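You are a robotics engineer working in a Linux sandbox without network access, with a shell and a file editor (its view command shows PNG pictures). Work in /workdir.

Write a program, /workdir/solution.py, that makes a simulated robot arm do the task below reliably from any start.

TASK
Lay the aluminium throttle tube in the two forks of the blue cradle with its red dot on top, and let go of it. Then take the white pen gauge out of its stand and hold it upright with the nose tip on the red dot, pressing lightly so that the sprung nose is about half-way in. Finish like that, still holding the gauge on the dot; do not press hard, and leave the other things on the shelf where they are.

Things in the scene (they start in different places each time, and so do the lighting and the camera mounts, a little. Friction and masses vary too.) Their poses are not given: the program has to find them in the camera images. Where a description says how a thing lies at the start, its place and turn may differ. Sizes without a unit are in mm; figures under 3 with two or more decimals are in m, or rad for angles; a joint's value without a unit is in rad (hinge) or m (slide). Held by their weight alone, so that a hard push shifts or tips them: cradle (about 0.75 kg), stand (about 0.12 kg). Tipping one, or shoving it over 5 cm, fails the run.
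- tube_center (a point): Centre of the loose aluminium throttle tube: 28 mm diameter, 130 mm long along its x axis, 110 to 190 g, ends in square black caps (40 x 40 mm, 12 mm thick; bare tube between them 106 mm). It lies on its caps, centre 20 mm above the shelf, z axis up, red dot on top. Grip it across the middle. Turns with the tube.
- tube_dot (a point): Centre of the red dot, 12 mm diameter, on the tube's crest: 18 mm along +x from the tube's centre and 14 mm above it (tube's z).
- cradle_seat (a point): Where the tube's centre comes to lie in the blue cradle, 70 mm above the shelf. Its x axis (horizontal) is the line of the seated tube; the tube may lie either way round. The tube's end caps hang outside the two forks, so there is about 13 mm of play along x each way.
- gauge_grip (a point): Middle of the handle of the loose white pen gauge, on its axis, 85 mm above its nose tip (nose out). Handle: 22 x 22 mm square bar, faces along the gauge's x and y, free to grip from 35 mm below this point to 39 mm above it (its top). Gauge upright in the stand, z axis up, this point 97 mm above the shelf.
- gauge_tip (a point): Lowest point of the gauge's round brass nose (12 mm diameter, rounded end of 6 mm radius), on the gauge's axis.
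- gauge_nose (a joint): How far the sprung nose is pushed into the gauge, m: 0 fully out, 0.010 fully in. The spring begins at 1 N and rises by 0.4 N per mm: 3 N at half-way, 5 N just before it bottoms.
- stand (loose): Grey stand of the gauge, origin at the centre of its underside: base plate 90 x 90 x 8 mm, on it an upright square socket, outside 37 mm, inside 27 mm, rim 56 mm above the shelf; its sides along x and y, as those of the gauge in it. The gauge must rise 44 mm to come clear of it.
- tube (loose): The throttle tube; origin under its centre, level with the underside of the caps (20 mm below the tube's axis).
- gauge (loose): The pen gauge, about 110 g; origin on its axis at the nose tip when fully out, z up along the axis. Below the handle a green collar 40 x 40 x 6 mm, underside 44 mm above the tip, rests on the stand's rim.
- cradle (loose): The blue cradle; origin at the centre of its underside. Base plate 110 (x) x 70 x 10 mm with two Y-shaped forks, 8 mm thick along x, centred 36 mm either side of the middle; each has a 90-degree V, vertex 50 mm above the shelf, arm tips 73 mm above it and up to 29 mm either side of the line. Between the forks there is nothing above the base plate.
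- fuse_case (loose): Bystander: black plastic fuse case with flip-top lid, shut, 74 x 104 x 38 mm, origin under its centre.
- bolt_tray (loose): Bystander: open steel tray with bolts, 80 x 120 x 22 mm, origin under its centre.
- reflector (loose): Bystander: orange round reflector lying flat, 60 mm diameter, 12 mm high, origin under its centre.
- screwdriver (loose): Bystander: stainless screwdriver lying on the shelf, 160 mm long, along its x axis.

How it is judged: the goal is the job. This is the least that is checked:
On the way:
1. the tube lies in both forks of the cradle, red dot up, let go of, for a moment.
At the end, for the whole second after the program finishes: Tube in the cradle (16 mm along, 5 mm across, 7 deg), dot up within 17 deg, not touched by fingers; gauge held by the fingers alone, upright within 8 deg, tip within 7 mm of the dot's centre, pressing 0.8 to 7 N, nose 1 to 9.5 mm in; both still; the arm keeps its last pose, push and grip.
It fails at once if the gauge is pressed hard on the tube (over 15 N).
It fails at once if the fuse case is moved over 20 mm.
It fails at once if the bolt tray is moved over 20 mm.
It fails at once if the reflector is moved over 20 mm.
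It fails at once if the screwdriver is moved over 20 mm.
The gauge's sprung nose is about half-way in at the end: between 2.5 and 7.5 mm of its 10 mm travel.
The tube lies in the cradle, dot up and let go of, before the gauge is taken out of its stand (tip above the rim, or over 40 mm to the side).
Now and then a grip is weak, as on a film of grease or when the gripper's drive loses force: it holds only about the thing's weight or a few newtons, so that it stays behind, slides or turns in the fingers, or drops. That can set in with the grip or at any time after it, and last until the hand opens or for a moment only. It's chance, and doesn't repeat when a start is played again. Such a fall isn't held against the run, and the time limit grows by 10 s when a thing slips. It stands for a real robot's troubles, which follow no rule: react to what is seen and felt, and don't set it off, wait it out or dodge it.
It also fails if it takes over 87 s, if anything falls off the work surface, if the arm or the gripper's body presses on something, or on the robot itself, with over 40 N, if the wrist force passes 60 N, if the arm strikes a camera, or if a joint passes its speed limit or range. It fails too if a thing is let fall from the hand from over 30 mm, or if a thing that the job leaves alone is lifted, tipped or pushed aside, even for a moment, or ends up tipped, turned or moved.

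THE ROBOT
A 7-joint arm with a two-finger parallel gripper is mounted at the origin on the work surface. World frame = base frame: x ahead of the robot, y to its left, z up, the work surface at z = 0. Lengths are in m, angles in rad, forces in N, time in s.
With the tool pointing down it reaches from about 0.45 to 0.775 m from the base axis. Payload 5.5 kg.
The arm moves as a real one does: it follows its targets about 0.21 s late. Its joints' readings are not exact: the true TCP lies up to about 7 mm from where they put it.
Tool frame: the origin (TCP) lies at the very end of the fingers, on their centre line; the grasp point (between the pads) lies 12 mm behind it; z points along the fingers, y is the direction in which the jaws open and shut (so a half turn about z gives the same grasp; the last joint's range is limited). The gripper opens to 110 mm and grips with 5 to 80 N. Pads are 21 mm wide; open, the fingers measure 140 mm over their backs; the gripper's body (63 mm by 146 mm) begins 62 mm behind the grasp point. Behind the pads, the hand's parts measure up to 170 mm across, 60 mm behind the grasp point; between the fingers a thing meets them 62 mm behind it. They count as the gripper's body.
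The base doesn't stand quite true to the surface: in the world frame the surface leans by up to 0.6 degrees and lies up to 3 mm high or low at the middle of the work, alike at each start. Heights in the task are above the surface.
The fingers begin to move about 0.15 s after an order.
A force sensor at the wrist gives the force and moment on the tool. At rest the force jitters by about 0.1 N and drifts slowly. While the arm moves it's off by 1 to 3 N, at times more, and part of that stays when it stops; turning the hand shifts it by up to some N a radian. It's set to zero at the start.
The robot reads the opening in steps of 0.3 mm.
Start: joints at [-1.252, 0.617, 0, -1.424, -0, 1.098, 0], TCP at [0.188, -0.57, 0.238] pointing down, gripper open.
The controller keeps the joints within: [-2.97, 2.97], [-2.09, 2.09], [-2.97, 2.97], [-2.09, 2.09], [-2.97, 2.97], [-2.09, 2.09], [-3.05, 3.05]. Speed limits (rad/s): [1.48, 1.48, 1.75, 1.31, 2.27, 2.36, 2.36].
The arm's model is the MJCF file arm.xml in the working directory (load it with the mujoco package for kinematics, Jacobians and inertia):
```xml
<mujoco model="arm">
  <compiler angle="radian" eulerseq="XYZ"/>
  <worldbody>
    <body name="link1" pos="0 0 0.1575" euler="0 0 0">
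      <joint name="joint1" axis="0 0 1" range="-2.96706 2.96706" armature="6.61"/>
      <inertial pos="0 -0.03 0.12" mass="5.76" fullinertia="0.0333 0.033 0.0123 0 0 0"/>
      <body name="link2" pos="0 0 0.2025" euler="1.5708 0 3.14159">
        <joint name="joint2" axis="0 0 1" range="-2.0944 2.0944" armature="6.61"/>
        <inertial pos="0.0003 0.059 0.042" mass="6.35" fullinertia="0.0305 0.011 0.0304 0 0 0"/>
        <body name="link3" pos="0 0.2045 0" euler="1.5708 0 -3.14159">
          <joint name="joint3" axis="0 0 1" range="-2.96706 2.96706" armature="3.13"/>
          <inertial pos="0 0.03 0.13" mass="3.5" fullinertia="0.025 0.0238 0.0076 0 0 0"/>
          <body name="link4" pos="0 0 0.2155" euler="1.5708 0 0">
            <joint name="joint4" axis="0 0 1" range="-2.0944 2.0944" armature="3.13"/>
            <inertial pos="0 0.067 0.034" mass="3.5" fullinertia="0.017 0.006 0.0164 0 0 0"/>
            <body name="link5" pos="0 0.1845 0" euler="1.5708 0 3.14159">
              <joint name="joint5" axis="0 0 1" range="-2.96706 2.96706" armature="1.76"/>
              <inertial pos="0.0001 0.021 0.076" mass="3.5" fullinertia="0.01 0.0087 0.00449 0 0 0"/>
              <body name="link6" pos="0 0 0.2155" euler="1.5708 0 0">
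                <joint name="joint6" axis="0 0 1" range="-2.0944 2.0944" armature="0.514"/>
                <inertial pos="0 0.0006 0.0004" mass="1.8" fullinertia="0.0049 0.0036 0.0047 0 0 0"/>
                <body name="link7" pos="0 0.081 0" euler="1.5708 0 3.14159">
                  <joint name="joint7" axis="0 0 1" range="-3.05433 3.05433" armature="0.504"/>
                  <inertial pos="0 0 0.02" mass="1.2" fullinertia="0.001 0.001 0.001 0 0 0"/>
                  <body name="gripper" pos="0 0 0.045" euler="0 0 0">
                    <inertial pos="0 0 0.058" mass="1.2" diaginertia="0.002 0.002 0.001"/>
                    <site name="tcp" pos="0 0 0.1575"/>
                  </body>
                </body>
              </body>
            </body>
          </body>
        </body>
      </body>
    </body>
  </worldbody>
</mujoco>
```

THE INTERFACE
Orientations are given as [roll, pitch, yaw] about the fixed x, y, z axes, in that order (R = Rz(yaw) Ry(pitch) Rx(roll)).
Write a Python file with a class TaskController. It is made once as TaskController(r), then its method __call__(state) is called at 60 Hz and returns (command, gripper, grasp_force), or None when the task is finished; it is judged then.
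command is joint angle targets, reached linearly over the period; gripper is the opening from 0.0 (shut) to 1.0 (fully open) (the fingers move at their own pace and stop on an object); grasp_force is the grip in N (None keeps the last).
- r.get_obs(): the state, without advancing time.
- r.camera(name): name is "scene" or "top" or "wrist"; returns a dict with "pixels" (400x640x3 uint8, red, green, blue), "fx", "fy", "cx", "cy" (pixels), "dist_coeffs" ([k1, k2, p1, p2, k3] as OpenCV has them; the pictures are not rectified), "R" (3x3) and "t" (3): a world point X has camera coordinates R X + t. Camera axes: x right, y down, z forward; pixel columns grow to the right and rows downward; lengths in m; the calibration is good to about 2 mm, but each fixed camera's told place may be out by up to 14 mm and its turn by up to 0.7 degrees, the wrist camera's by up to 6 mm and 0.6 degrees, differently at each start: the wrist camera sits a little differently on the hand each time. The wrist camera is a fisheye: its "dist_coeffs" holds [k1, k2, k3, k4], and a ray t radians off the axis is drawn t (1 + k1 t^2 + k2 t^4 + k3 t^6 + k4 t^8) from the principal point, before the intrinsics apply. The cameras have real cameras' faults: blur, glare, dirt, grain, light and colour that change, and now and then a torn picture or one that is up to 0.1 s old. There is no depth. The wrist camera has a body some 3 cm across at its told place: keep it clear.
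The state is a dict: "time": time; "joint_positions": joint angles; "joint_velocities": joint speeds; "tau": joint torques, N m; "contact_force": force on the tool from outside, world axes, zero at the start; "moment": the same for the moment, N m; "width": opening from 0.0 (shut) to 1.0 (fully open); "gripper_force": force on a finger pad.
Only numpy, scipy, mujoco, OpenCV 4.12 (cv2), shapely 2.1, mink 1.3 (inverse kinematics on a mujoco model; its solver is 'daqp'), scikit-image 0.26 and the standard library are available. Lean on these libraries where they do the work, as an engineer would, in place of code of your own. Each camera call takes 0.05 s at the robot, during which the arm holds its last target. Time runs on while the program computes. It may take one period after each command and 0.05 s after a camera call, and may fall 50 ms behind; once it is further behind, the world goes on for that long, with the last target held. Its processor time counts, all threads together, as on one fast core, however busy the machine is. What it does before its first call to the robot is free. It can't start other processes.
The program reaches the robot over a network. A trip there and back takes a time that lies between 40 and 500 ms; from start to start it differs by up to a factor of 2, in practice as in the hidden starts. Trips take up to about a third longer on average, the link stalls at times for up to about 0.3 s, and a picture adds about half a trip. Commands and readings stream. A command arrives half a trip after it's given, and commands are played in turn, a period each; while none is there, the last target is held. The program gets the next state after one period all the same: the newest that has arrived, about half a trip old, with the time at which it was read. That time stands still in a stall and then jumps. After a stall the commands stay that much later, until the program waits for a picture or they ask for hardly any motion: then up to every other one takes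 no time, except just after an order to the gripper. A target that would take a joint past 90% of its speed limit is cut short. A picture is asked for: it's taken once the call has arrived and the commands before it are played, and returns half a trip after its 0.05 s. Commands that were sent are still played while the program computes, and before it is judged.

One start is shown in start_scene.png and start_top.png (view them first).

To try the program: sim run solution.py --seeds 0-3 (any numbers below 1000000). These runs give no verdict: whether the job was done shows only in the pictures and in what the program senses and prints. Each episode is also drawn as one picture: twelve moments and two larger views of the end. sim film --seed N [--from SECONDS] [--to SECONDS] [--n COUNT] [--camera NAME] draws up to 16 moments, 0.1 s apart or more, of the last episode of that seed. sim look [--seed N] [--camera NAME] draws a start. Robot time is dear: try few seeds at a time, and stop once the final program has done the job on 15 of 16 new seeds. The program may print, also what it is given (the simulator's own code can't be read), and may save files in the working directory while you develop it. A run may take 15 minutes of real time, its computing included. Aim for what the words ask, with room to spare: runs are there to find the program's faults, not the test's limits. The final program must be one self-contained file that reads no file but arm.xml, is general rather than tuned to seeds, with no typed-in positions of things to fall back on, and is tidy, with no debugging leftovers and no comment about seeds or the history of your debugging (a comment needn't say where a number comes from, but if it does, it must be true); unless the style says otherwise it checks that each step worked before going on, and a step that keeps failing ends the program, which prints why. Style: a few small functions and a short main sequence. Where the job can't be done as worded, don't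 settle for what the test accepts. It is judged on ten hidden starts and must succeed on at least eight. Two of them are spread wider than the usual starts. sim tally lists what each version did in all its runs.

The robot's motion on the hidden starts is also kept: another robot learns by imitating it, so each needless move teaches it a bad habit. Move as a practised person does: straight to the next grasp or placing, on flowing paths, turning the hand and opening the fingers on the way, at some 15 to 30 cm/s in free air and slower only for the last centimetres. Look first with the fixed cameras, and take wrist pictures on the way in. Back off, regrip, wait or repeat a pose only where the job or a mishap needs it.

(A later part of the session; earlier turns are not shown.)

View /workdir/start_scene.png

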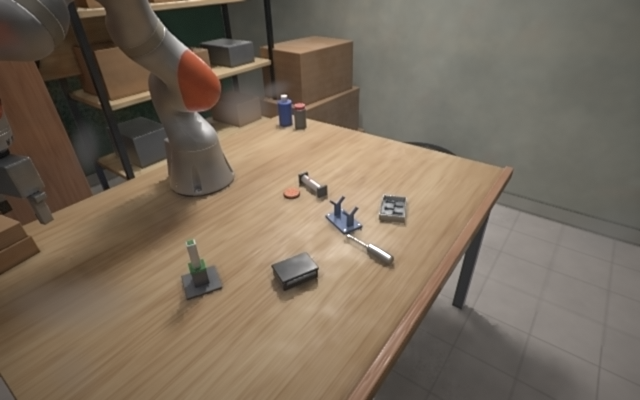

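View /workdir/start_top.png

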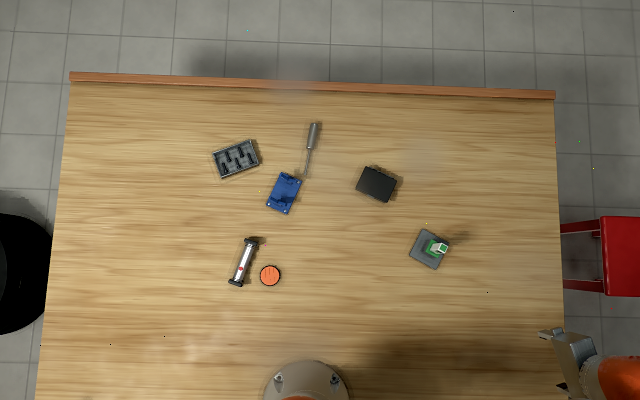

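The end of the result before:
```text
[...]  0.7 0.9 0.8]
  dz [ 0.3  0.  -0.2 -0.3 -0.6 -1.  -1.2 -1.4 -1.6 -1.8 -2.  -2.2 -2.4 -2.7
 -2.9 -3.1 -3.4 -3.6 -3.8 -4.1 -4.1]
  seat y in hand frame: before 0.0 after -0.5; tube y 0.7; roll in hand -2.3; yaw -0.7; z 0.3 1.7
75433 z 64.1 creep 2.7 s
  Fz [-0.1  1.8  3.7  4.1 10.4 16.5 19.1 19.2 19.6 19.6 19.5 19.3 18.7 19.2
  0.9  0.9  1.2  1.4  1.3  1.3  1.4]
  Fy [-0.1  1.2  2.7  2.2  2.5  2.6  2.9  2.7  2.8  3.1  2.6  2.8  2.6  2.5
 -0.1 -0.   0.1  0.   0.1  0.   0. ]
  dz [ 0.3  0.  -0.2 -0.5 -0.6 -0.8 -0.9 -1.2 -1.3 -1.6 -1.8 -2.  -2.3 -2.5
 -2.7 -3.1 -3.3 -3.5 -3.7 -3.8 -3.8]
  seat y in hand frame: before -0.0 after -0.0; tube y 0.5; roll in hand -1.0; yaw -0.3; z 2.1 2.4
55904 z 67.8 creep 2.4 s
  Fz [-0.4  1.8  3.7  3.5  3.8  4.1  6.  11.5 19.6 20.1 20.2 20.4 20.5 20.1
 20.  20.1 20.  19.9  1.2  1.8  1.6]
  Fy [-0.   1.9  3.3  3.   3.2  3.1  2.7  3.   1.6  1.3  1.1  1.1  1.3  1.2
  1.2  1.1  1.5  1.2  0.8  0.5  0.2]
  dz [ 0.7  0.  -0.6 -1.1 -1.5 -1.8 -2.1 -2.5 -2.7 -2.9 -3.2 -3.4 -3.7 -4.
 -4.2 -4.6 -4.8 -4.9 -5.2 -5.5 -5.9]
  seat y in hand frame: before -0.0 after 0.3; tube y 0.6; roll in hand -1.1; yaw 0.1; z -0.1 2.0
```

```bash
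cd /workdir; cat > dev/t13.py <<'E'
from show import *
from solution import *
ims=[]
for fn in sorted(glob.glob('data/run_*.log'),key=os.path.getmtime)[-6:]:
    D=read(fn); F=[f for f in D['fits'] if 'dot' in f['poses'] and 'cradle' in f['others']]
    o=[]
    for f in F[-2:]:
        v=View(f['shot'],f['T'],f['hand']); T=with_dot(v,f['out'][0]['tube'],f['others']); o.append(T)
    v.pixels=f['shot']['pixels']; ims.append(overlay(V,v,{'tube':T,'dot':T},f['others'],k=8))
    H=v.hand['palm']; print(fn[9:14],'dot shift in tool',(H[:3,:3].T@(apply(o[1],DOT)-apply(o[0],DOT))/MM).round(1),'axis shift',((inv(o[0])@o[1])[:3,3]/MM).round(1),'eye',(apply(inv(o[0]),v.eye)/MM).round())
montage(ims,3,size=(600,600))
E
python dev/t13.py; python dev/show.py 24852; cp p.png p2.png; python dev/t13.py >/dev/null
```

View /workdir/m.png

View /workdir/p2.png

```text
26557 dot shift in tool [-0.5 -0.6  0. ] axis shift [-0.6 -1.   0.1] eye [-58. -54. 268.]
87870 dot shift in tool [ 0.4 -0.1  0.2] axis shift [-0.4  1.1 -0.1] eye [ 90.  60. 267.]
24852 dot shift in tool [ 0.6 -0.7  0.4] axis shift [ 0.3 -1.8 -0.1] eye [-50. -55. 268.]
14855 dot shift in tool [1.1 1.6 0.4] axis shift [ 0.5 -1.5 -0. ] eye [ 81. -41. 277.]
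75433 dot shift in tool [ 0.6  1.9 -0.1] axis shift [ 0.4 -0.2  0.1] eye [-67. -11. 272.]
55904 dot shift in tool [ 1.1  0.5 -0.1] axis shift [-0.8 -0.6  0.1] eye [104.  -6. 271.]
```

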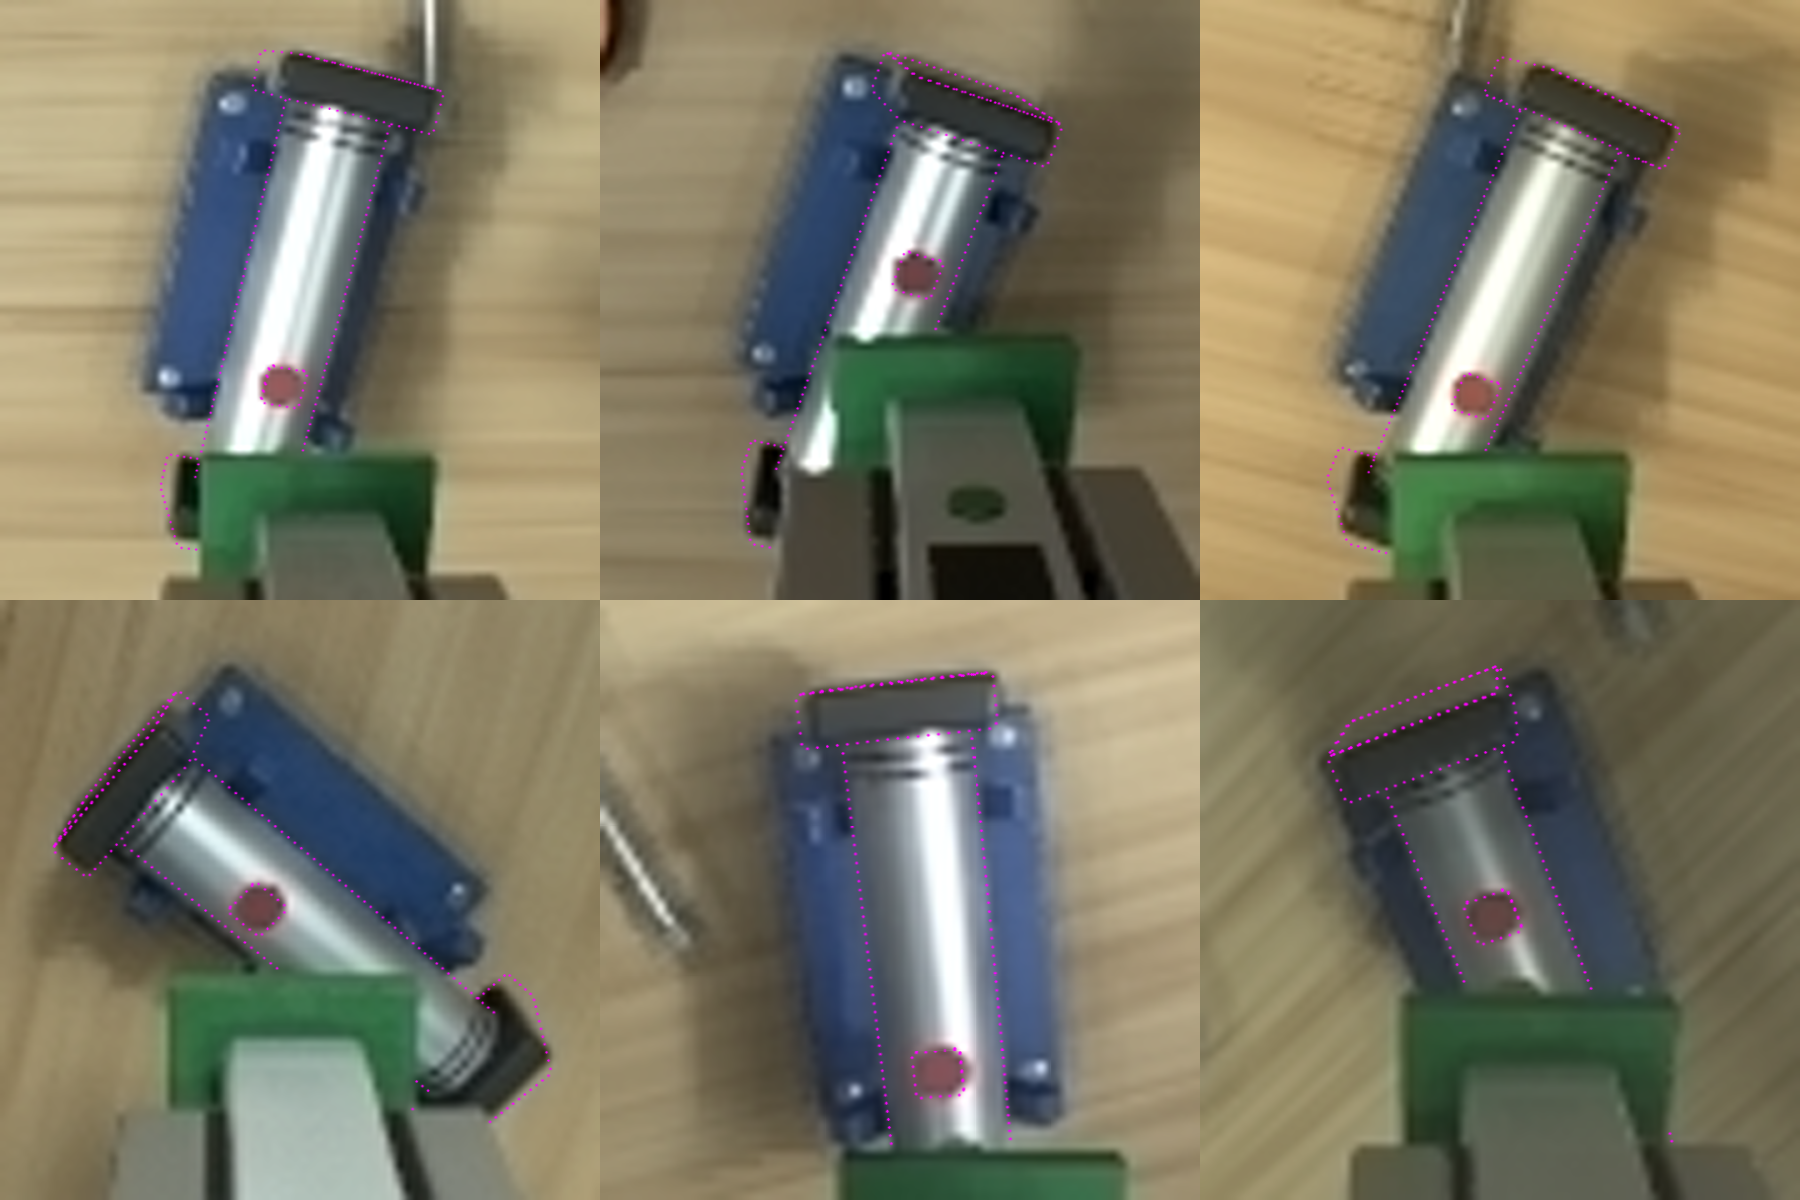

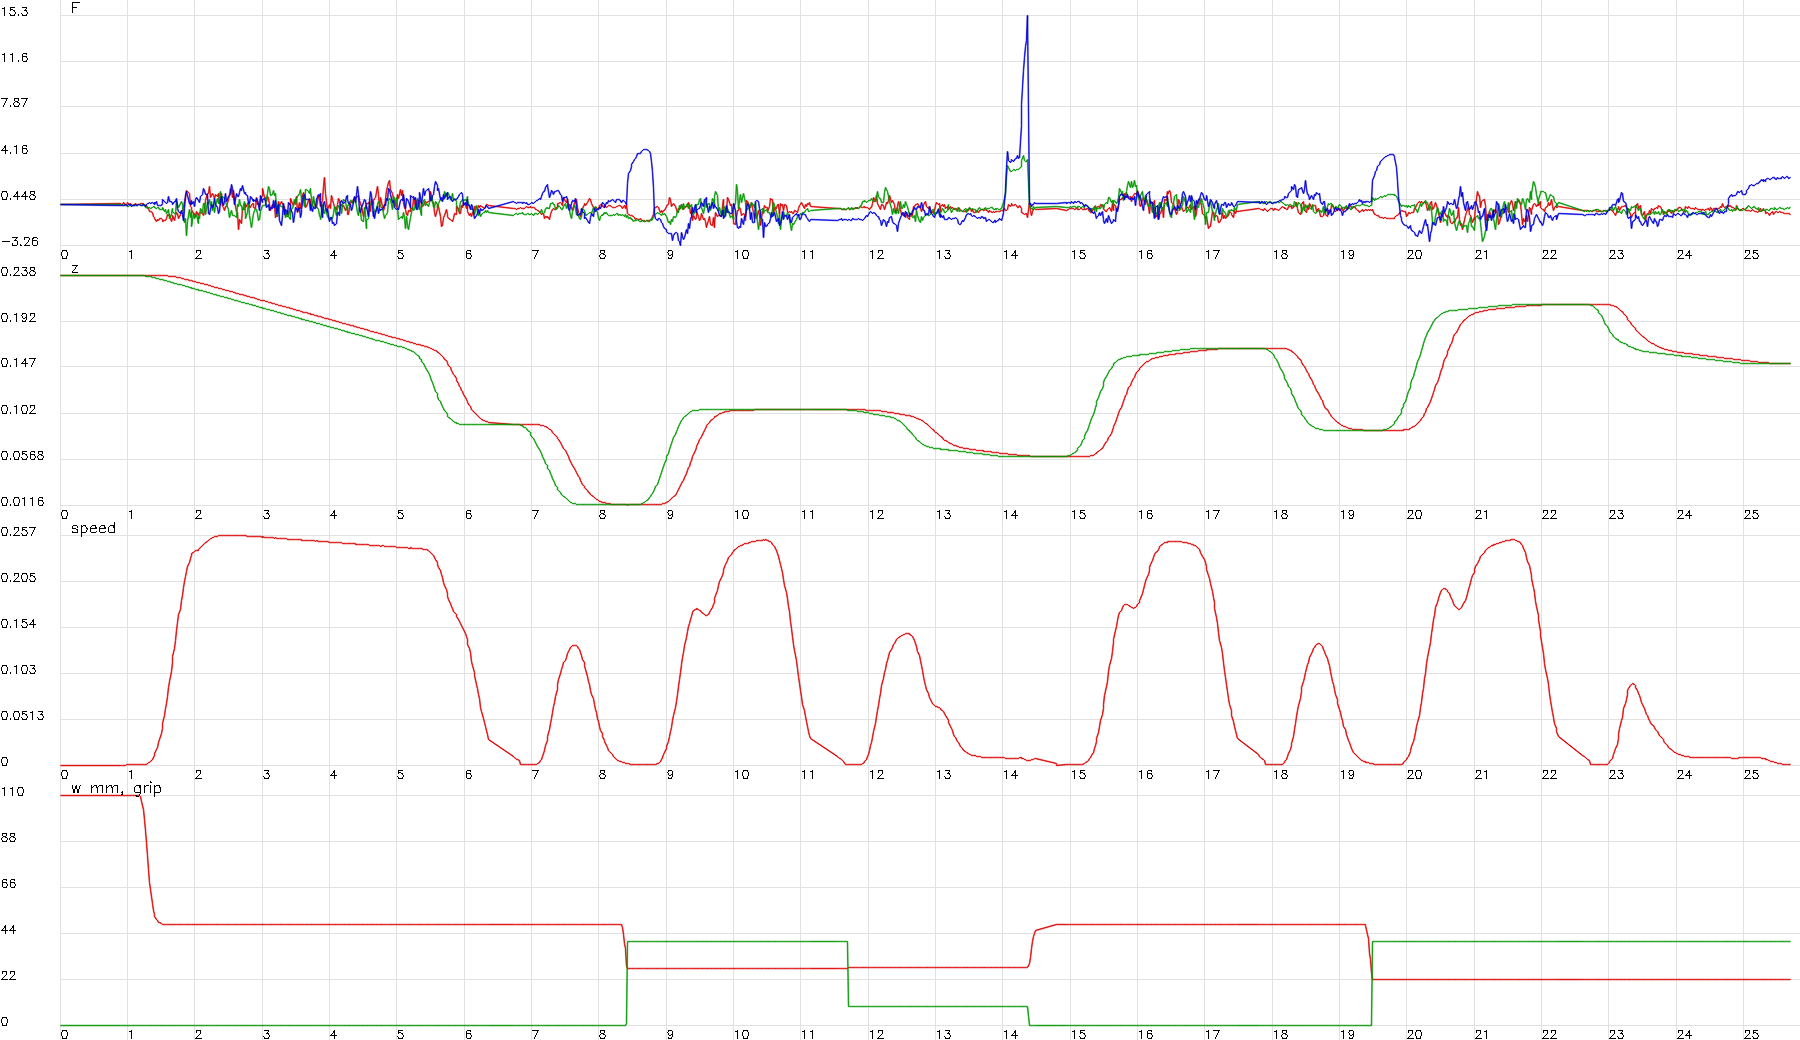

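```bash
cd /workdir; PYTHONPATH=dev python - <<'E'
from ed import Ed
e=Ed()
e.rep("> 20 * DEG:","> 28 * DEG:  # from this far the roll shows only roughly")
e.rep("ENOUGH = 0.45","ENOUGH = 0.4")
e.rep("110 * MM, 48 * MM","110 * MM, 44 * MM")
e.rep("robot.travel(above, above[2, 3] - 8 * MM)","robot.travel(above, above[2, 3] + 4 * MM)")
e.rep('''        wood = np.median(self.pixels[90:260:4, 200:440:4], axis=(0, 1))
''','''        middle = self.pixels[60:260:4, 200:440:4].reshape(-1, 3).astype(float)
        warmth = middle[:, 0] - middle[:, 2]
        wood = np.median(middle[warmth >= np.percentile(warmth, 30)], axis=0)
''')
e.save()
E
cat > dev/inject2.py <<'E'

_LIMIT=86
_turn=turn_dot_up; _hold=press; _done=[]
def turn_dot_up(robot,world):
    if 't' not in _done:
        _done.append('t'); world['tube']=world['tube']@turn(x=ROLL*DEG)
    yield from _turn(robot,world)
def press(robot,touch):
    if 'p' not in _done:
        _done.append('p'); raise Setback('gauge','(injected)')
    yield from _hold(robot,touch)
E
(cat solution.py dev/logtail.py dev/inject2.py; echo "ROLL=90") > try.py; sim run try.py --seeds 22; (cat solution.py dev/logtail.py dev/inject2.py; echo "ROLL=-30") > try.py; sim run try.py --seeds 24;  (cat solution.py dev/logtail.py dev/inject.py; echo "WHAT,WHEN='gauge',1.5") > try.py; sim run try.py --seeds 20-21
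```

```text
seed 22: ran (52.69 s, 0.69 s of it while the program computed)
  peaks (forces smoothed over 0.04 s; joint_speed as a share of its limit): {'wrist_N': 20.49, 'joint_speed': 0.69}
  printed:
    tag 76546
      t6.8 dot roll 3.2 (caps -0.0) shift 0.9 [506.5 218.7  21.8]
      t11.3 held [-0.6  0.  -9.4] turn 0.8
      t14.8 dot roll 2.8 (caps -2.2) shift 0.8 [552.  -29.8  71.6]
      t21.7 dot roll -84.7 (caps 8.5) shift 1.3 [551.3 -30.1  69.2]
      t27.4 dot roll -10.0 (caps -10.2) shift 2.4 [550.2 -30.6  70.4]
      t34.9 held [ 0.5 -0.  73.2] turn 0.1
      t34.9 dot roll -2.2 (caps -9.3) shift 2.2 [551.8 -29.2  70.2]
    Setback: the gauge (injected).
      t37.4 held [ 0.7  0.  73.3] turn 0.0
      t47.7 held [ 0.4 -0.  73.3] turn 0.1
      t47.7 dot roll -1.9 (caps -2.6) shift 1.7 [551.8 -29.   70.2]
    nose 5.0 mm in by force, 5.0 mm by height
      t51.2 held [ 0.5 -0.  73.5] turn 0.0
seed 22 drawn, picture: /workdir/pics/film_26_22.png
1 run
seed 24: ran (45.43 s, 0.57 s of it while the program computed)
  peaks (forces smoothed over 0.04 s; joint_speed as a share of its limit): {'wrist_N': 18.32, 'joint_speed': 0.66}
  printed:
    tag 70099
      t4.2 dot roll 2.3 (caps -0.0) shift 0.7 [ 407.6 -186.4   21. ]
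      t7.9 held [-0.9 -0.  -9.8] turn 0.9
      t10.8 dot roll 4.3 (caps -3.6) shift 0.6 [461.2 -78.1  72.8]
      t15.5 dot roll 25.4 (caps -18.2) shift 0.2 [461.7 -78.6  73.2]
      t20.0 dot roll 6.0 (caps 0.1) shift 0.7 [461.5 -77.7  72.5]
      t28.0 held [ 0.1  0.  73. ] turn 0.1
      t28.0 dot roll 8.0 (caps 6.0) shift 1.7 [461.3 -78.   72.5]
    Setback: the gauge (injected).
      t30.7 held [ 0.1  0.1 73.5] turn 0.0
      t40.6 held [ 0.2  0.1 73.1] turn 0.0
      t40.6 dot roll 8.0 (caps 7.8) shift 1.7 [461.3 -78.1  72.6]
    nose 4.4 mm in by force, 5.0 mm by height
      t44.1 held [ 0.1  0.1 73.1] turn 0.1
seed 24 drawn, picture: /workdir/pics/film_27_24.png
1 run
seed 20: ran (23.4 s, 0.56 s of it while the program computed)
  peaks (forces smoothed over 0.04 s; joint_speed as a share of its limit): {'wrist_N': 19.47, 'joint_speed': 0.35}
  printed:
    tag 30416
      t6.3 dot roll -0.8 (caps 0.0) shift 1.5 [521.9 197.8  21. ]
      t10.2 held [-1.5  0.  -9.3] turn 0.4
      t13.5 dot roll -1.8 (caps -5.1) shift 1.2 [495.7  29.7  71.4]
    Setback: the gauge slipped out of the fingers.
    Giving up: the fallen gauge lies where the hand cannot get at it.
seed 21: ran (25.79 s, 0.57 s of it while the program computed)
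  peaks (forces smoothed over 0.04 s; joint_speed as a share of its limit): {'wrist_N': 14.02, 'joint_speed': 0.46}
  printed:
    tag 86081
      t7.1 dot roll 2.1 (caps -0.0) shift 1.5 [516.3 276.9  20.5]
      t12.1 held [-1.2  0.  -9.9] turn 0.8
      t15.6 dot roll -0.5 (caps 1.1) shift 0.6 [577.7 -11.4  71.5]
    Setback: the gauge slipped out of the fingers.
    Giving up: the fallen gauge lies where the hand cannot get at it.
seed 20 drawn, picture: /workdir/pics/film_29_20.png
seed 21 drawn, picture: /workdir/pics/film_29_21.png
2 run
```

```bash
cd /workdir; python - <<'E'
import sys; sys.path.insert(0,'dev')
from show import *
from solution import *
ims=[]
for tag in('30416','86081'):
    D=load(tag); f=D['fits'][-1]; v=View(f['shot'],f['T'],f['hand']); v.pixels=f['shot']['pixels']
    ims.append(overlay(V,v,f['out'][0],f['others'],k=4,half=(110,90),text='%.2f'%f['out'][1]))
    g=f['out'][0]['gauge']; print(g.round(3),{k:T[:3,3].round(3) for k,T in f['others'].items()})
    class R: camera=None
    r=Robot(R); r.sense(D['log'][-1][0])
    frame = pose(apply(g, (0, 0, 82 * MM)), (0, 0, np.arctan2(g[1, 2], g[0, 2])))
    for lean in (42,34,26,18,10,0):
        T = frame @ turn(y=lean*DEG) @ turn(x=np.pi)
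        print(lean,to_polar(T).round(2),touches(r.fingers(T,OPENING),f['others']),r.can_reach(T),r.trial.q.round(2),r.can_reach(raised(T,.1)))
montage(ims,2)
E
```

View /workdir/m.png

```text
[[ 0.101  0.498  0.861  0.471]
 [ 0.058 -0.867  0.495 -0.072]
 [ 0.993 -0.    -0.117  0.025]
 [ 0.     0.     0.     1.   ]] {'cradle': array([0.496, 0.029, 0.   ]), 'stand': array([ 0.423, -0.216,  0.001]), 'tube': array([0.496, 0.03 , 0.071])}
42 [ 0.54 -0.06  0.02 -2.56 -0.73  0.  ] True True [ 0.09  1.28 -0.   -0.99 -0.28  1.56  2.81] True
34 [ 0.54 -0.06  0.02 -2.56 -0.59  0.  ] True True [ 0.07  1.17 -0.   -1.14 -0.25  1.38  2.81] True
26 [ 0.54 -0.06  0.02 -2.56 -0.45  0.  ] True True [ 0.05  1.08 -0.   -1.28 -0.22  1.19  2.79] True
18 [ 0.54 -0.06  0.02 -2.56 -0.31  0.  ] True True [ 0.02  1.   -0.   -1.42 -0.18  1.01  2.76] True
10 [ 0.54 -0.06  0.02 -2.56 -0.17  0.  ] True True [-0.01  0.93 -0.   -1.54 -0.12  0.82  2.7 ] True
0 [ 0.54 -0.06  0.02 -2.56  0.    0.  ] True True [-0.06  0.87 -0.   -1.68  0.    0.59  2.56] True
[[ 0.116 -0.097  0.988  0.508]
 [-0.011 -0.995 -0.097 -0.109]
 [ 0.993  0.    -0.117  0.025]
 [ 0.     0.     0.     1.   ]] {'cradle': array([ 0.578, -0.01 ,  0.002]), 'stand': array([ 0.436, -0.174, -0.   ]), 'tube': array([ 0.578, -0.011,  0.071])}
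42 [ 0.6  -0.2   0.02 -3.04 -0.73  0.  ] True False [-0.14  1.53 -0.14 -0.43  0.07  1.91  3.03] False
34 [ 0.6  -0.2   0.02 -3.04 -0.59  0.  ] True False [-0.14  1.36 -0.11 -0.73  0.05  1.65  3.03] False
26 [ 0.6  -0.2   0.02 -3.04 -0.45  0.  ] True False [-0.14  1.23 -0.09 -0.94  0.04  1.42  3.03] False
18 [ 0.6  -0.2   0.02 -3.04 -0.31  0.  ] True False [-0.15  1.13 -0.07 -1.13  0.04  1.19  3.03] False
10 [ 0.6  -0.2   0.02 -3.04 -0.17  0.  ] True False [-0.16  1.04 -0.04 -1.3   0.03  0.98  3.03] False
0 [ 0.6  -0.2   0.02 -3.04  0.    0.  ] False False [-0.19  0.95 -0.01 -1.49  0.01  0.7   3.03] False
```

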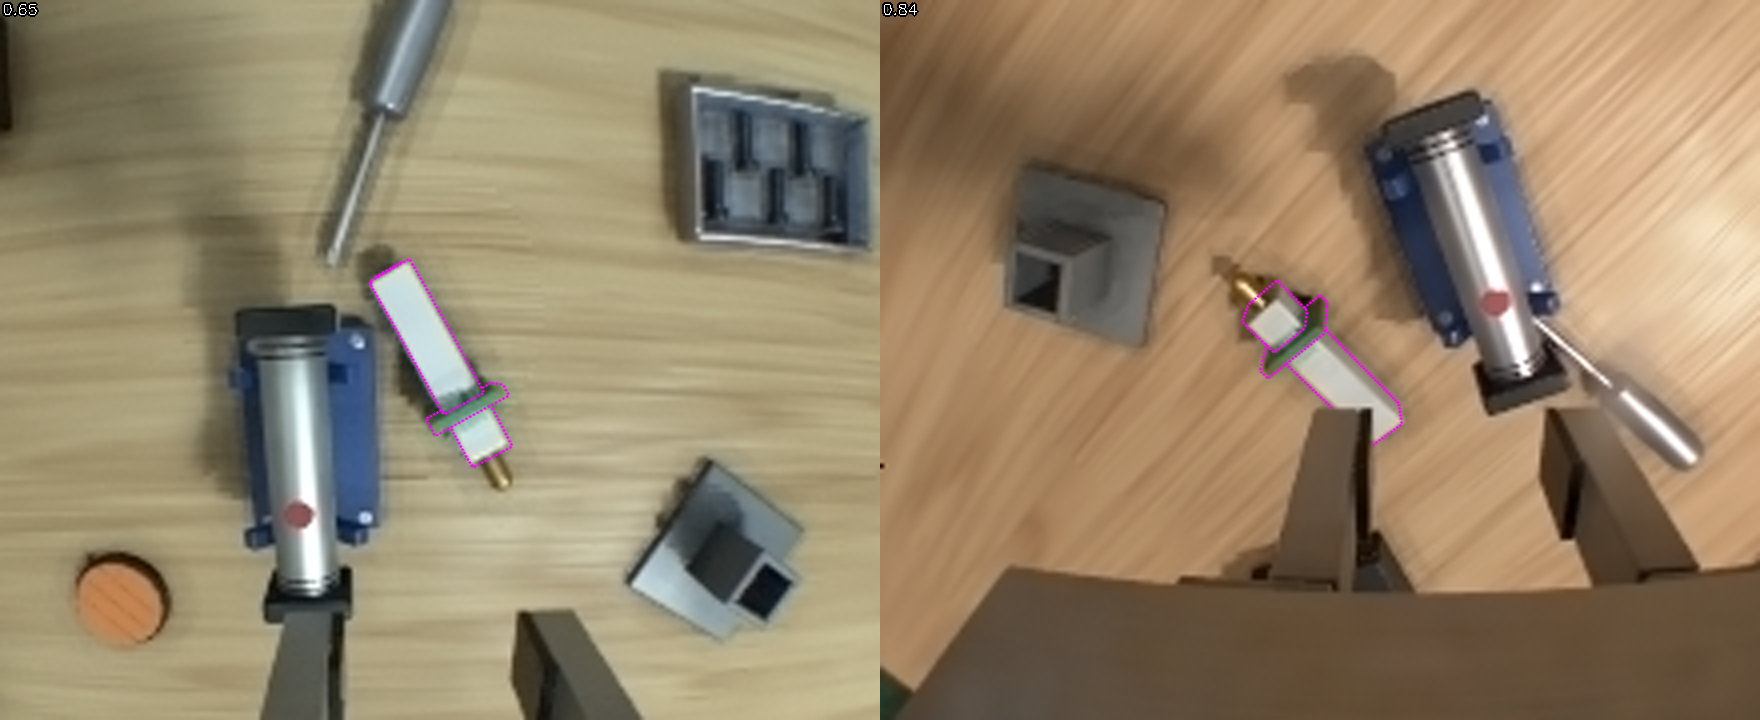

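```bash
cd /workdir; PYTHONPATH=dev python - <<'E'
from ed import Ed
e=Ed()
e.rep('''    "left": finger(1),''','''    "body": [box((0, 0, -112), (63, 146, 80), STEEL)],  # the room that the gripper needs
    "left": finger(1),''')
e.rep('''    def fingers(self, hand, width):
        return {"palm": hand, "left": hand @ pose((0, width / 2, 0)), "right": hand @ pose((0, -width / 2, 0))}

''','')
e.rep('''def touches(''','''def hand_shapes(hand, width, bulk="palm"):
    return {bulk: hand, "left": hand @ pose((0, width / 2, 0)), "right": hand @ pose((0, -width / 2, 0))}


def touches(''')
e.s=e.s.replace("self.fingers(","hand_shapes(")
e.rep('''    def release(self):''','''    def set_down(self, goal):
        """Lower the held thing from rest to about goal until its weight is taken, let go, and give its pose."""
        weight, self.grip = self.push(6), LIGHT
        height = min(35 * MM if self.holding == "tube" else 55 * MM, (self.target - goal)[2, 3])
        legs = [(raised(goal, height), APPROACH), (raised(goal, 7 * MM), 1.2 * NEAR), (raised(goal, -8 * MM), CREEP)]
        yield from self.move(legs, until=lambda: self.push() > weight + (2.3 if (self.hand - goal)[2, 3] < 6 * MM else 5))
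        thing = self.hand @ self.held
        yield from self.release()
        return thing

    def release(self):''')
e.between("def lower_tube","    yield from sight(robot, world, [\"tube\"], (3, 2, 3",'''def seat_tube(robot, world, seat):
    """Set the tube down in the forks and see how it lies."""
    tube = yield from robot.set_down(seat)
    world["tube"] = upright(tube) @ turn(x=dot_roll(tube))
''')
e.rep("lower_tube(robot, world, seat, robot.push(6))","seat_tube(robot, world, seat)")
e.rep("lower_tube(robot, world, end, robot.push(6))","seat_tube(robot, world, end)")
e.between("def pick_lying_gauge","def nose_model",'''def lying_grips(robot, world, gauge, leaning):
    """Free and reachable grips of a lying gauge: leaning over its top end, or else shallow and from straight above."""
    others = {name: T for name, T in world.items() if name != "gauge"}
    heading = turn(z=np.arctan2(gauge[1, 2], gauge[0, 2]))
    if leaning:
        grips = [pose(apply(gauge, (0, 0, 82 * MM))) @ heading @ turn(y=lean * DEG) @ turn(x=np.pi) for lean in (38, 30, 22)]
    else:
        grips = [raised(pose(apply(gauge, (0, 0, along * MM))) @ heading @ T, lift * MM)
                 for lift in (0, 4) for along in (66, 80, 95) for T in spun(DOWN, 2)]
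    return (T for T in grips if not touches(hand_shapes(T, NARROW, "body"), others)
            and robot.can_reach(T) and robot.can_reach(raised(T, 0.1)))


def grip_lying_gauge(robot, world, leaning):
    def grip():
        for T in lying_grips(robot, world, world["gauge"], leaning):
            return T
        raise Failure("the fallen gauge lies where the hand cannot get at it")

    yield from robot.travel(raised(grip() @ pose((0, 0, -60 * MM)), 35 * MM), 0.16)
    robot.opening = NARROW
    yield from sight(robot, world, ["gauge"], (10, 10, 10, 3, 3, 3), ["cradle", "stand", "tube"])
    yield from robot.grasp("gauge", world["gauge"], grip())


def pick_lying_gauge(robot, world, free_place):
    """Only a leaning grip lets the gauge be held upright. If there is no room for that, move it to free_place first."""
    if next(lying_grips(robot, world, world["gauge"], True), None) is None:
        yield from grip_lying_gauge(robot, world, False)
        goals = [T @ LYING["gauge"] for T in spun(upright(free_place, world["stand"][2, 3]), 8)]
        goal = robot.choose([T @ inv(robot.held) for T in goals if next(lying_grips(robot, world, T, True), None) is not None])
        yield from robot.travel(raised(goal, 40 * MM), 0.13)
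        yield from robot.settle(2 * MM)
        world["gauge"] = yield from robot.set_down(goal)
    yield from grip_lying_gauge(robot, world, True)


''')
e.between("    slot, weight, robot.grip = over","def recover",'''    yield from robot.set_down(over(robot, world["gauge"], 4))


''')
e.rep("FULL_OPENING, OPENING = 110 * MM, 44 * MM","FULL_OPENING, OPENING, NARROW = 110 * MM, 44 * MM, 36 * MM")
e.rep("    robot.calibrate()\n","    free_place = world[\"tube\"]\n    robot.calibrate()\n")
e.rep('''            yield from (pick_standing_gauge if at_home(world, "gauge") else pick_lying_gauge)(robot, world)
''','''            if at_home(world, "gauge"):
                yield from pick_standing_gauge(robot, world)
            else:
                yield from pick_lying_gauge(robot, world, free_place)
''')
e.save()
E
(cat solution.py dev/logtail.py dev/inject.py; echo "WHAT,WHEN='gauge',1.5") > try.py; sim run try.py --seeds 20-21; (cat solution.py dev/logtail.py dev/inject.py; echo "WHAT,WHEN='gauge',3.6") > try.py; sim run try.py --seeds 25-26
```

```text
seed 20: ran (23.15 s, 0.7 s of it while the program computed)
  peaks (forces smoothed over 0.04 s; joint_speed as a share of its limit): {'wrist_N': 19.8, 'joint_speed': 0.35}
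  printed:
    tag 30416
      t6.4 dot roll -1.3 (caps 0.0) shift 1.6 [521.9 197.8  20.9]
      t10.3 held [-1.6  0.  -9.2] turn 0.7
      t13.2 dot roll 1.9 (caps -6.0) shift 1.3 [498.9  29.3  74.9]
    Setback: the gauge slipped out of the fingers.
    Giving up: the fallen gauge lies where the hand cannot get at it.
seed 21: ran (25.65 s, 0.53 s of it while the program computed)
  peaks (forces smoothed over 0.04 s; joint_speed as a share of its limit): {'wrist_N': 17.19, 'joint_speed': 0.46}
  printed:
    tag 86081
      t7.2 dot roll 2.4 (caps -0.0) shift 1.5 [516.3 276.9  20.5]
      t12.2 held [ -1.2   0.  -10. ] turn 0.8
      t15.5 dot roll -0.5 (caps 1.3) shift 0.5 [577.5 -10.8  71.5]
    Setback: the gauge slipped out of the fingers.
    Giving up: the fallen gauge lies where the hand cannot get at it.
seed 20 drawn, picture: /workdir/pics/film_31_20.png
seed 21 drawn, picture: /workdir/pics/film_31_21.png
2 run
seed 25: ran (37.73 s, 0.69 s of it while the program computed)
  peaks (forces smoothed over 0.04 s; joint_speed as a share of its limit): {'wrist_N': 17.41, 'joint_speed': 0.7}
  printed:
    tag 77783
      t4.2 dot roll -1.7 (caps 0.0) shift 1.2 [ 544.9 -424.3   20.9]
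      t9.0 held [-0.7  0.  -9.6] turn 0.8
      t12.4 dot roll -3.7 (caps -1.4) shift 1.7 [592.7 -97.1  70.3]
      t21.1 held [-0.1 -0.  73. ] turn 0.1
      t21.1 dot roll -4.7 (caps -3.5) shift 1.2 [593.7 -95.8  70.7]
    Setback: the gauge is not held well.
    Setback: the gauge slipped out of the fingers.
      t32.9 held [-69.8   0.   44.3] turn 0.0
      t32.9 dot roll -3.1 (caps -4.1) shift 3.1 [593.1 -98.7  69.9]
    nose 4.7 mm in by force, 4.9 mm by height
      t36.3 held [-69.8  -0.   44.3] turn 0.0
seed 26: ran (27.44 s, 0.53 s of it while the program computed)
  peaks (forces smoothed over 0.04 s; joint_speed as a share of its limit): {'wrist_N': 18.78, 'joint_speed': 0.43}
  printed:
    tag 37076
      t6.8 dot roll 1.1 (caps -0.0) shift 0.5 [488.7 245.6  22. ]
      t11.2 held [-1.2  0.  -9. ] turn 0.7
      t14.9 dot roll 4.4 (caps 0.7) shift 1.6 [475.4  39.9  71. ]
      t23.3 held [ 0.6 -0.  72.8] turn 0.1
      t23.3 dot roll 6.5 (caps 4.2) shift 1.5 [474.9  41.5  71. ]
    nose 6.1 mm in by force, 6.1 mm by height
      t26.0 held [ 0.8  0.1 73.2] turn 0.1
seed 25 drawn, picture: /workdir/pics/film_33_25.png
seed 26 drawn, picture: /workdir/pics/film_33_26.png
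2 run
```

```bash
cd /workdir; cat > dev/t14.py <<'E'
from show import *
from solution import *
ims=[]
for tag in('30416','86081'):
    D=load(tag); f=D['fits'][-1]; v=View(f['shot'],f['T'],f['hand']); v.pixels=f['shot']['pixels']
    ims.append(overlay(V,v,f['out'][0],f['others'],k=4,half=(110,90),text='%.2f'%f['out'][1]))
    g=f['out'][0]['gauge']; W=f['others']; print({k:T[:3,3].round(3) for k,T in W.items()},[(apply(inv(W['cradle'])@g,(0,0,z))/MM).round() for z in(0,.066,.124)])
    class R: camera=None
    r=Robot(R); r.sense(D['log'][-1][0]); heading = turn(z=np.arctan2(g[1, 2], g[0, 2]))
    for lift in(0,4):
      for along in (66,80,95):
        for T in spun(DOWN,2):
            T=raised(pose(apply(g, (0, 0, along * MM))) @ heading @ T, lift * MM)
            print(lift,along,to_polar(T).round(3),[(a,b) for a,P in hand_shapes(T,NARROW,'body').items() for b in W if touches({a:P},{b:W[b]})],r.can_reach(T),r.can_reach(raised(T,.1)))
montage(ims,2)
E
python dev/t14.py; python dev/t7.py 37076 20 27
```

View /workdir/m.png

View /workdir/p.png

```text
{'cradle': array([ 0.496,  0.029, -0.   ]), 'stand': array([ 0.423, -0.216,  0.001]), 'tube': array([0.499, 0.029, 0.075])} [array([-20., -93.,  26.]), array([ 38., -62.,  18.]), array([ 89., -34.,  11.])]
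0 66 [ 0.538 -0.06   0.018  0.592 -0.     0.   ] [('body', 'tube'), ('left', 'cradle')] True True
0 66 [ 0.538 -0.06   0.018 -2.55   0.     0.   ] [('body', 'tube'), ('right', 'cradle')] True True
0 80 [ 0.549 -0.045  0.016  0.577 -0.     0.   ] [('body', 'tube'), ('left', 'cradle')] True True
0 80 [ 0.549 -0.045  0.016 -2.564  0.     0.   ] [('body', 'tube'), ('right', 'cradle')] True True
0 95 [ 0.562 -0.031  0.014  0.563 -0.     0.   ] [('body', 'tube'), ('left', 'cradle'), ('left', 'tube')] True True
0 95 [ 0.562 -0.031  0.014 -2.579  0.     0.   ] [('body', 'tube'), ('right', 'cradle'), ('right', 'tube')] True True
4 66 [ 0.538 -0.06   0.022  0.592 -0.     0.   ] [('left', 'cradle')] True True
4 66 [ 0.538 -0.06   0.022 -2.55   0.     0.   ] [('right', 'cradle')] True True
4 80 [ 0.549 -0.045  0.02   0.577 -0.     0.   ] [('body', 'tube'), ('left', 'cradle')] True True
4 80 [ 0.549 -0.045  0.02  -2.564  0.     0.   ] [('body', 'tube'), ('right', 'cradle')] True True
4 95 [ 0.562 -0.031  0.018  0.563 -0.     0.   ] [('body', 'tube'), ('left', 'cradle'), ('left', 'tube')] True True
4 95 [ 0.562 -0.031  0.018 -2.579  0.     0.   ] [('body', 'tube'), ('right', 'cradle'), ('right', 'tube')] True True
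{'cradle': array([ 0.578, -0.01 ,  0.   ]), 'stand': array([ 0.436, -0.174,  0.   ]), 'tube': array([ 0.577, -0.011,  0.071])} [array([ 20., 112.,  25.]), array([-43.,  93.,  17.]), array([-98.,  76.,  11.])]
0 66 [ 0.591 -0.19   0.018  0.082  0.     0.   ] [('body', 'tube')] True True
0 66 [ 0.591 -0.19   0.018 -3.059  0.     0.   ] [('body', 'tube')] False False
0 80 [ 0.605 -0.189  0.016  0.08  -0.     0.   ] [('body', 'tube')] True True
0 80 [ 0.605 -0.189  0.016 -3.061  0.     0.   ] [('body', 'tube')] False False
0 95 [ 0.62  -0.187  0.014  0.078 -0.     0.   ] [('body', 'tube')] True True
0 95 [ 0.62  -0.187  0.014 -3.063  0.     0.   ] [('body', 'tube')] False False
4 66 [ 0.591 -0.19   0.022  0.082  0.     0.   ] [('body', 'tube')] True True
4 66 [ 0.591 -0.19   0.022 -3.059  0.     0.   ] [('body', 'tube')] False False
4 80 [ 0.605 -0.189  0.02   0.08  -0.     0.   ] [('body', 'tube')] True True
4 80 [ 0.605 -0.189  0.02  -3.061  0.     0.   ] [('body', 'tube')] False False
4 95 [ 0.62  -0.187  0.018  0.078 -0.     0.   ] [('body', 'tube')] True True
4 95 [ 0.62  -0.187  0.018 -3.063  0.     0.   ] [('body', 'tube')] False False
```

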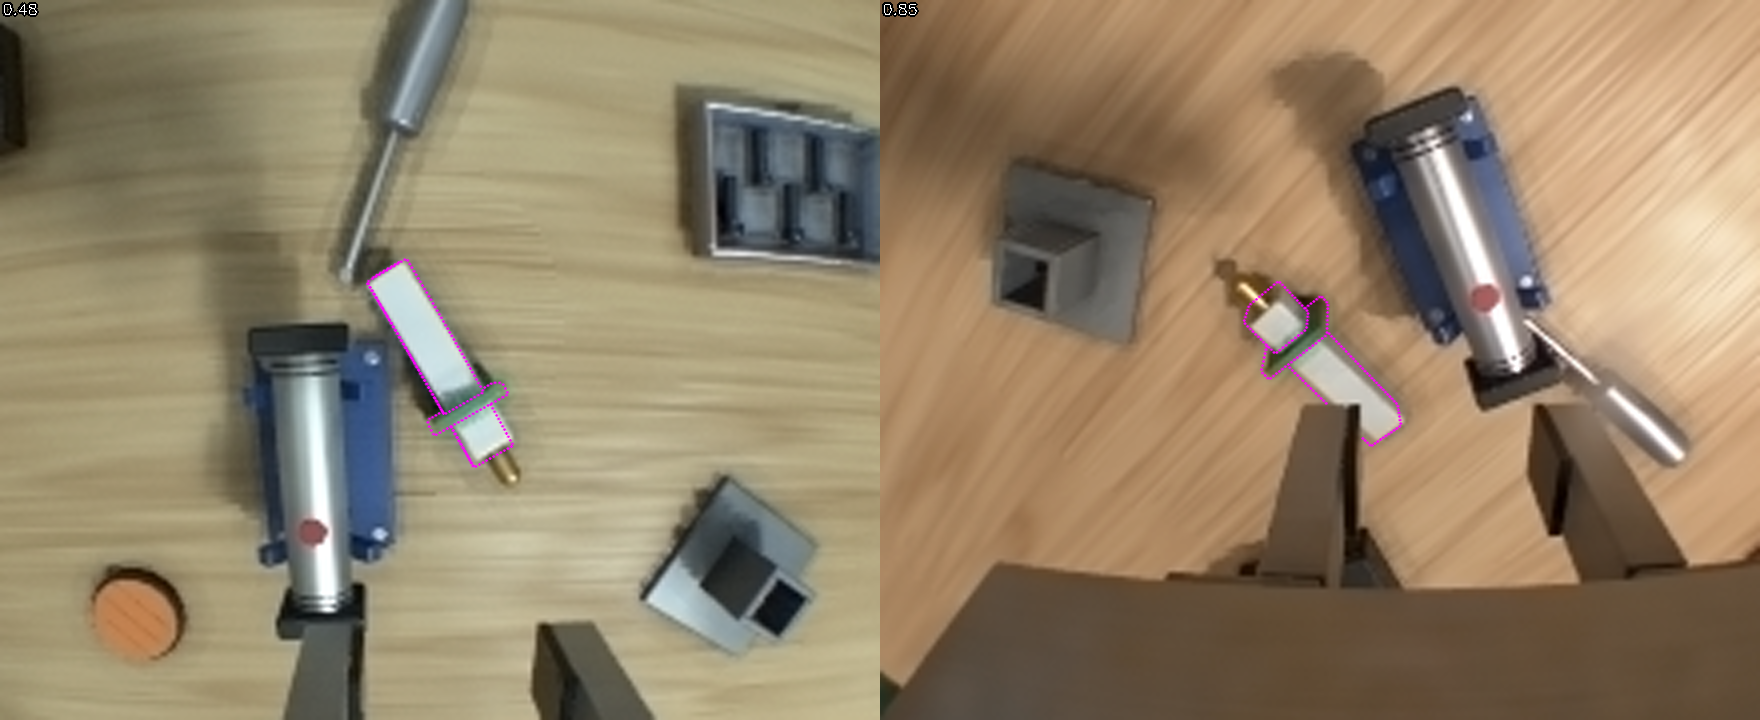

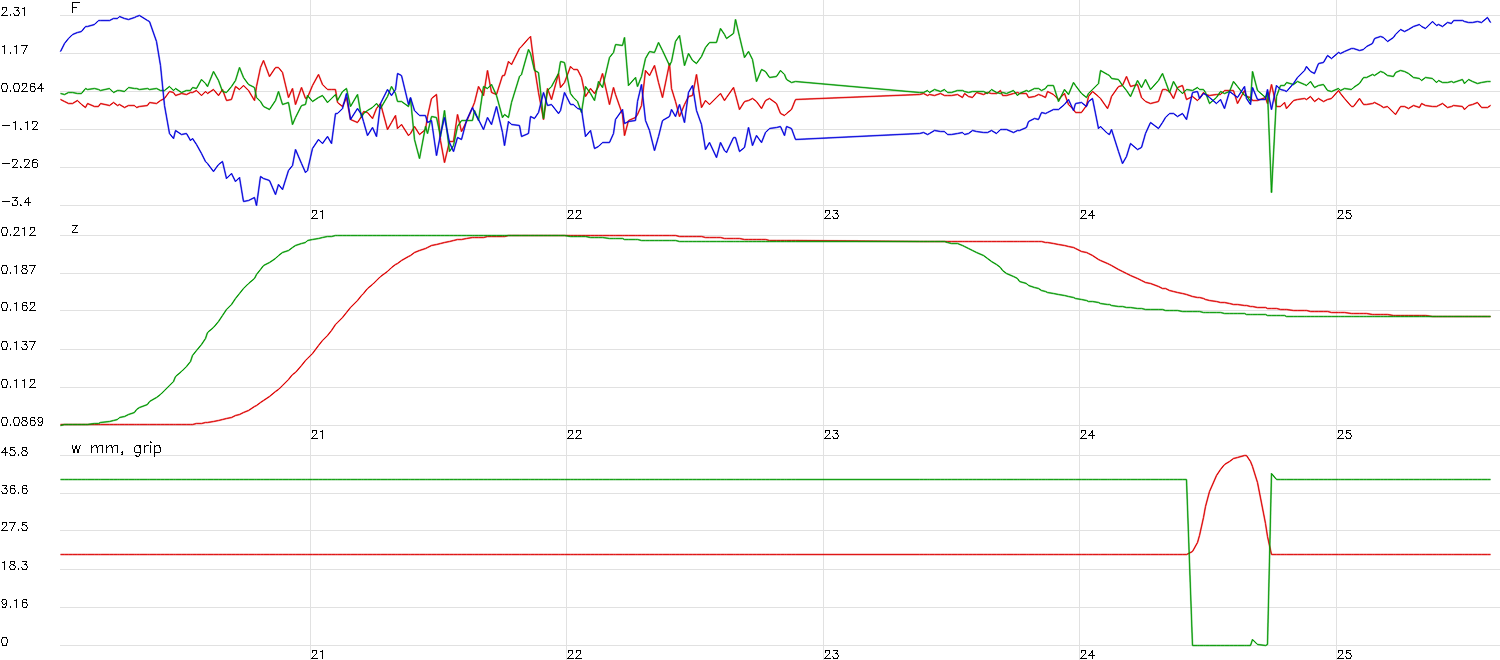

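```bash
cd /workdir; PYTHONPATH=dev python - <<'E'
from ed import Ed
e=Ed()
e.between("        grips = [raised(pose(apply(gauge, (0, 0, along","    return (T for",'''        grips = [pose(apply(gauge, (0, 0, along * MM))) @ heading @ turn(x=roll * DEG) @ T
                 for roll in (0, 12, -12, 20, -20) for along in (66, 78) for T in spun(DOWN, 2)]
''')
e.rep("or else shallow and from straight above","or else from above")
e.rep('''    world["tube"] = upright(tube) @ turn(x=dot_roll(tube))
''','''    world["tube"] = upright(tube, (tube[2, 3] + home(world, "tube")[2, 3]) / 2) @ turn(x=dot_roll(tube))
''')
e.rep("(3, 2, 3, 18, 0.7, 1.5)","(3, 2, 1, 18, 0.7, 1.5)")
e.rep("(2, 1, 1.5, 4, 0.3, 1)","(2, 1, 0.7, 4, 0.3, 1)")
e.save()
E
(cat solution.py dev/logtail.py dev/inject.py; echo "WHAT,WHEN='gauge',1.5") > try.py; sim run try.py --seeds 20-21
```

```text
seed 20: ran (46.93 s, 0.74 s of it while the program computed)
  peaks (forces smoothed over 0.04 s; joint_speed as a share of its limit): {'wrist_N': 22.6, 'joint_speed': 0.7}
  printed:
    tag 30416
      t6.2 dot roll -1.3 (caps 0.0) shift 1.6 [521.8 197.7  20.7]
      t10.1 held [-1.6  0.  -9.3] turn 0.6
      t13.4 dot roll -2.0 (caps -11.9) shift 2.0 [495.3  29.2  70.7]
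    Setback: the gauge slipped out of the fingers.
      t42.1 held [-70.7   0.   43.4] turn 0.0
      t42.1 dot roll -1.6 (caps -2.0) shift 0.5 [498.9  29.7  71.1]
    nose 5.4 mm in by force, 5.0 mm by height
      t45.5 held [-70.7   0.   43.4] turn 0.0
seed 21: ran (53.02 s, 0.93 s of it while the program computed)
  peaks (forces smoothed over 0.04 s; joint_speed as a share of its limit): {'wrist_N': 22.6, 'joint_speed': 0.7}
  printed:
    tag 86081
      t7.2 dot roll 2.2 (caps -0.0) shift 1.5 [516.3 276.9  20.5]
      t12.2 held [-1.2  0.  -9.9] turn 0.8
      t15.6 dot roll -1.7 (caps 0.8) shift 0.6 [577.7 -11.   71.1]
    Setback: the gauge slipped out of the fingers.
      t48.1 held [-70.    0.   42.8] turn 0.0
      t48.1 dot roll -1.8 (caps -1.7) shift 0.7 [580.5 -10.5  70.5]
    nose 4.9 mm in by force, 4.9 mm by height
      t51.5 held [-70.    0.   42.8] turn 0.0
seed 20 drawn, picture: /workdir/pics/film_35_20.png
seed 21 drawn, picture: /workdir/pics/film_35_21.png
2 run
```

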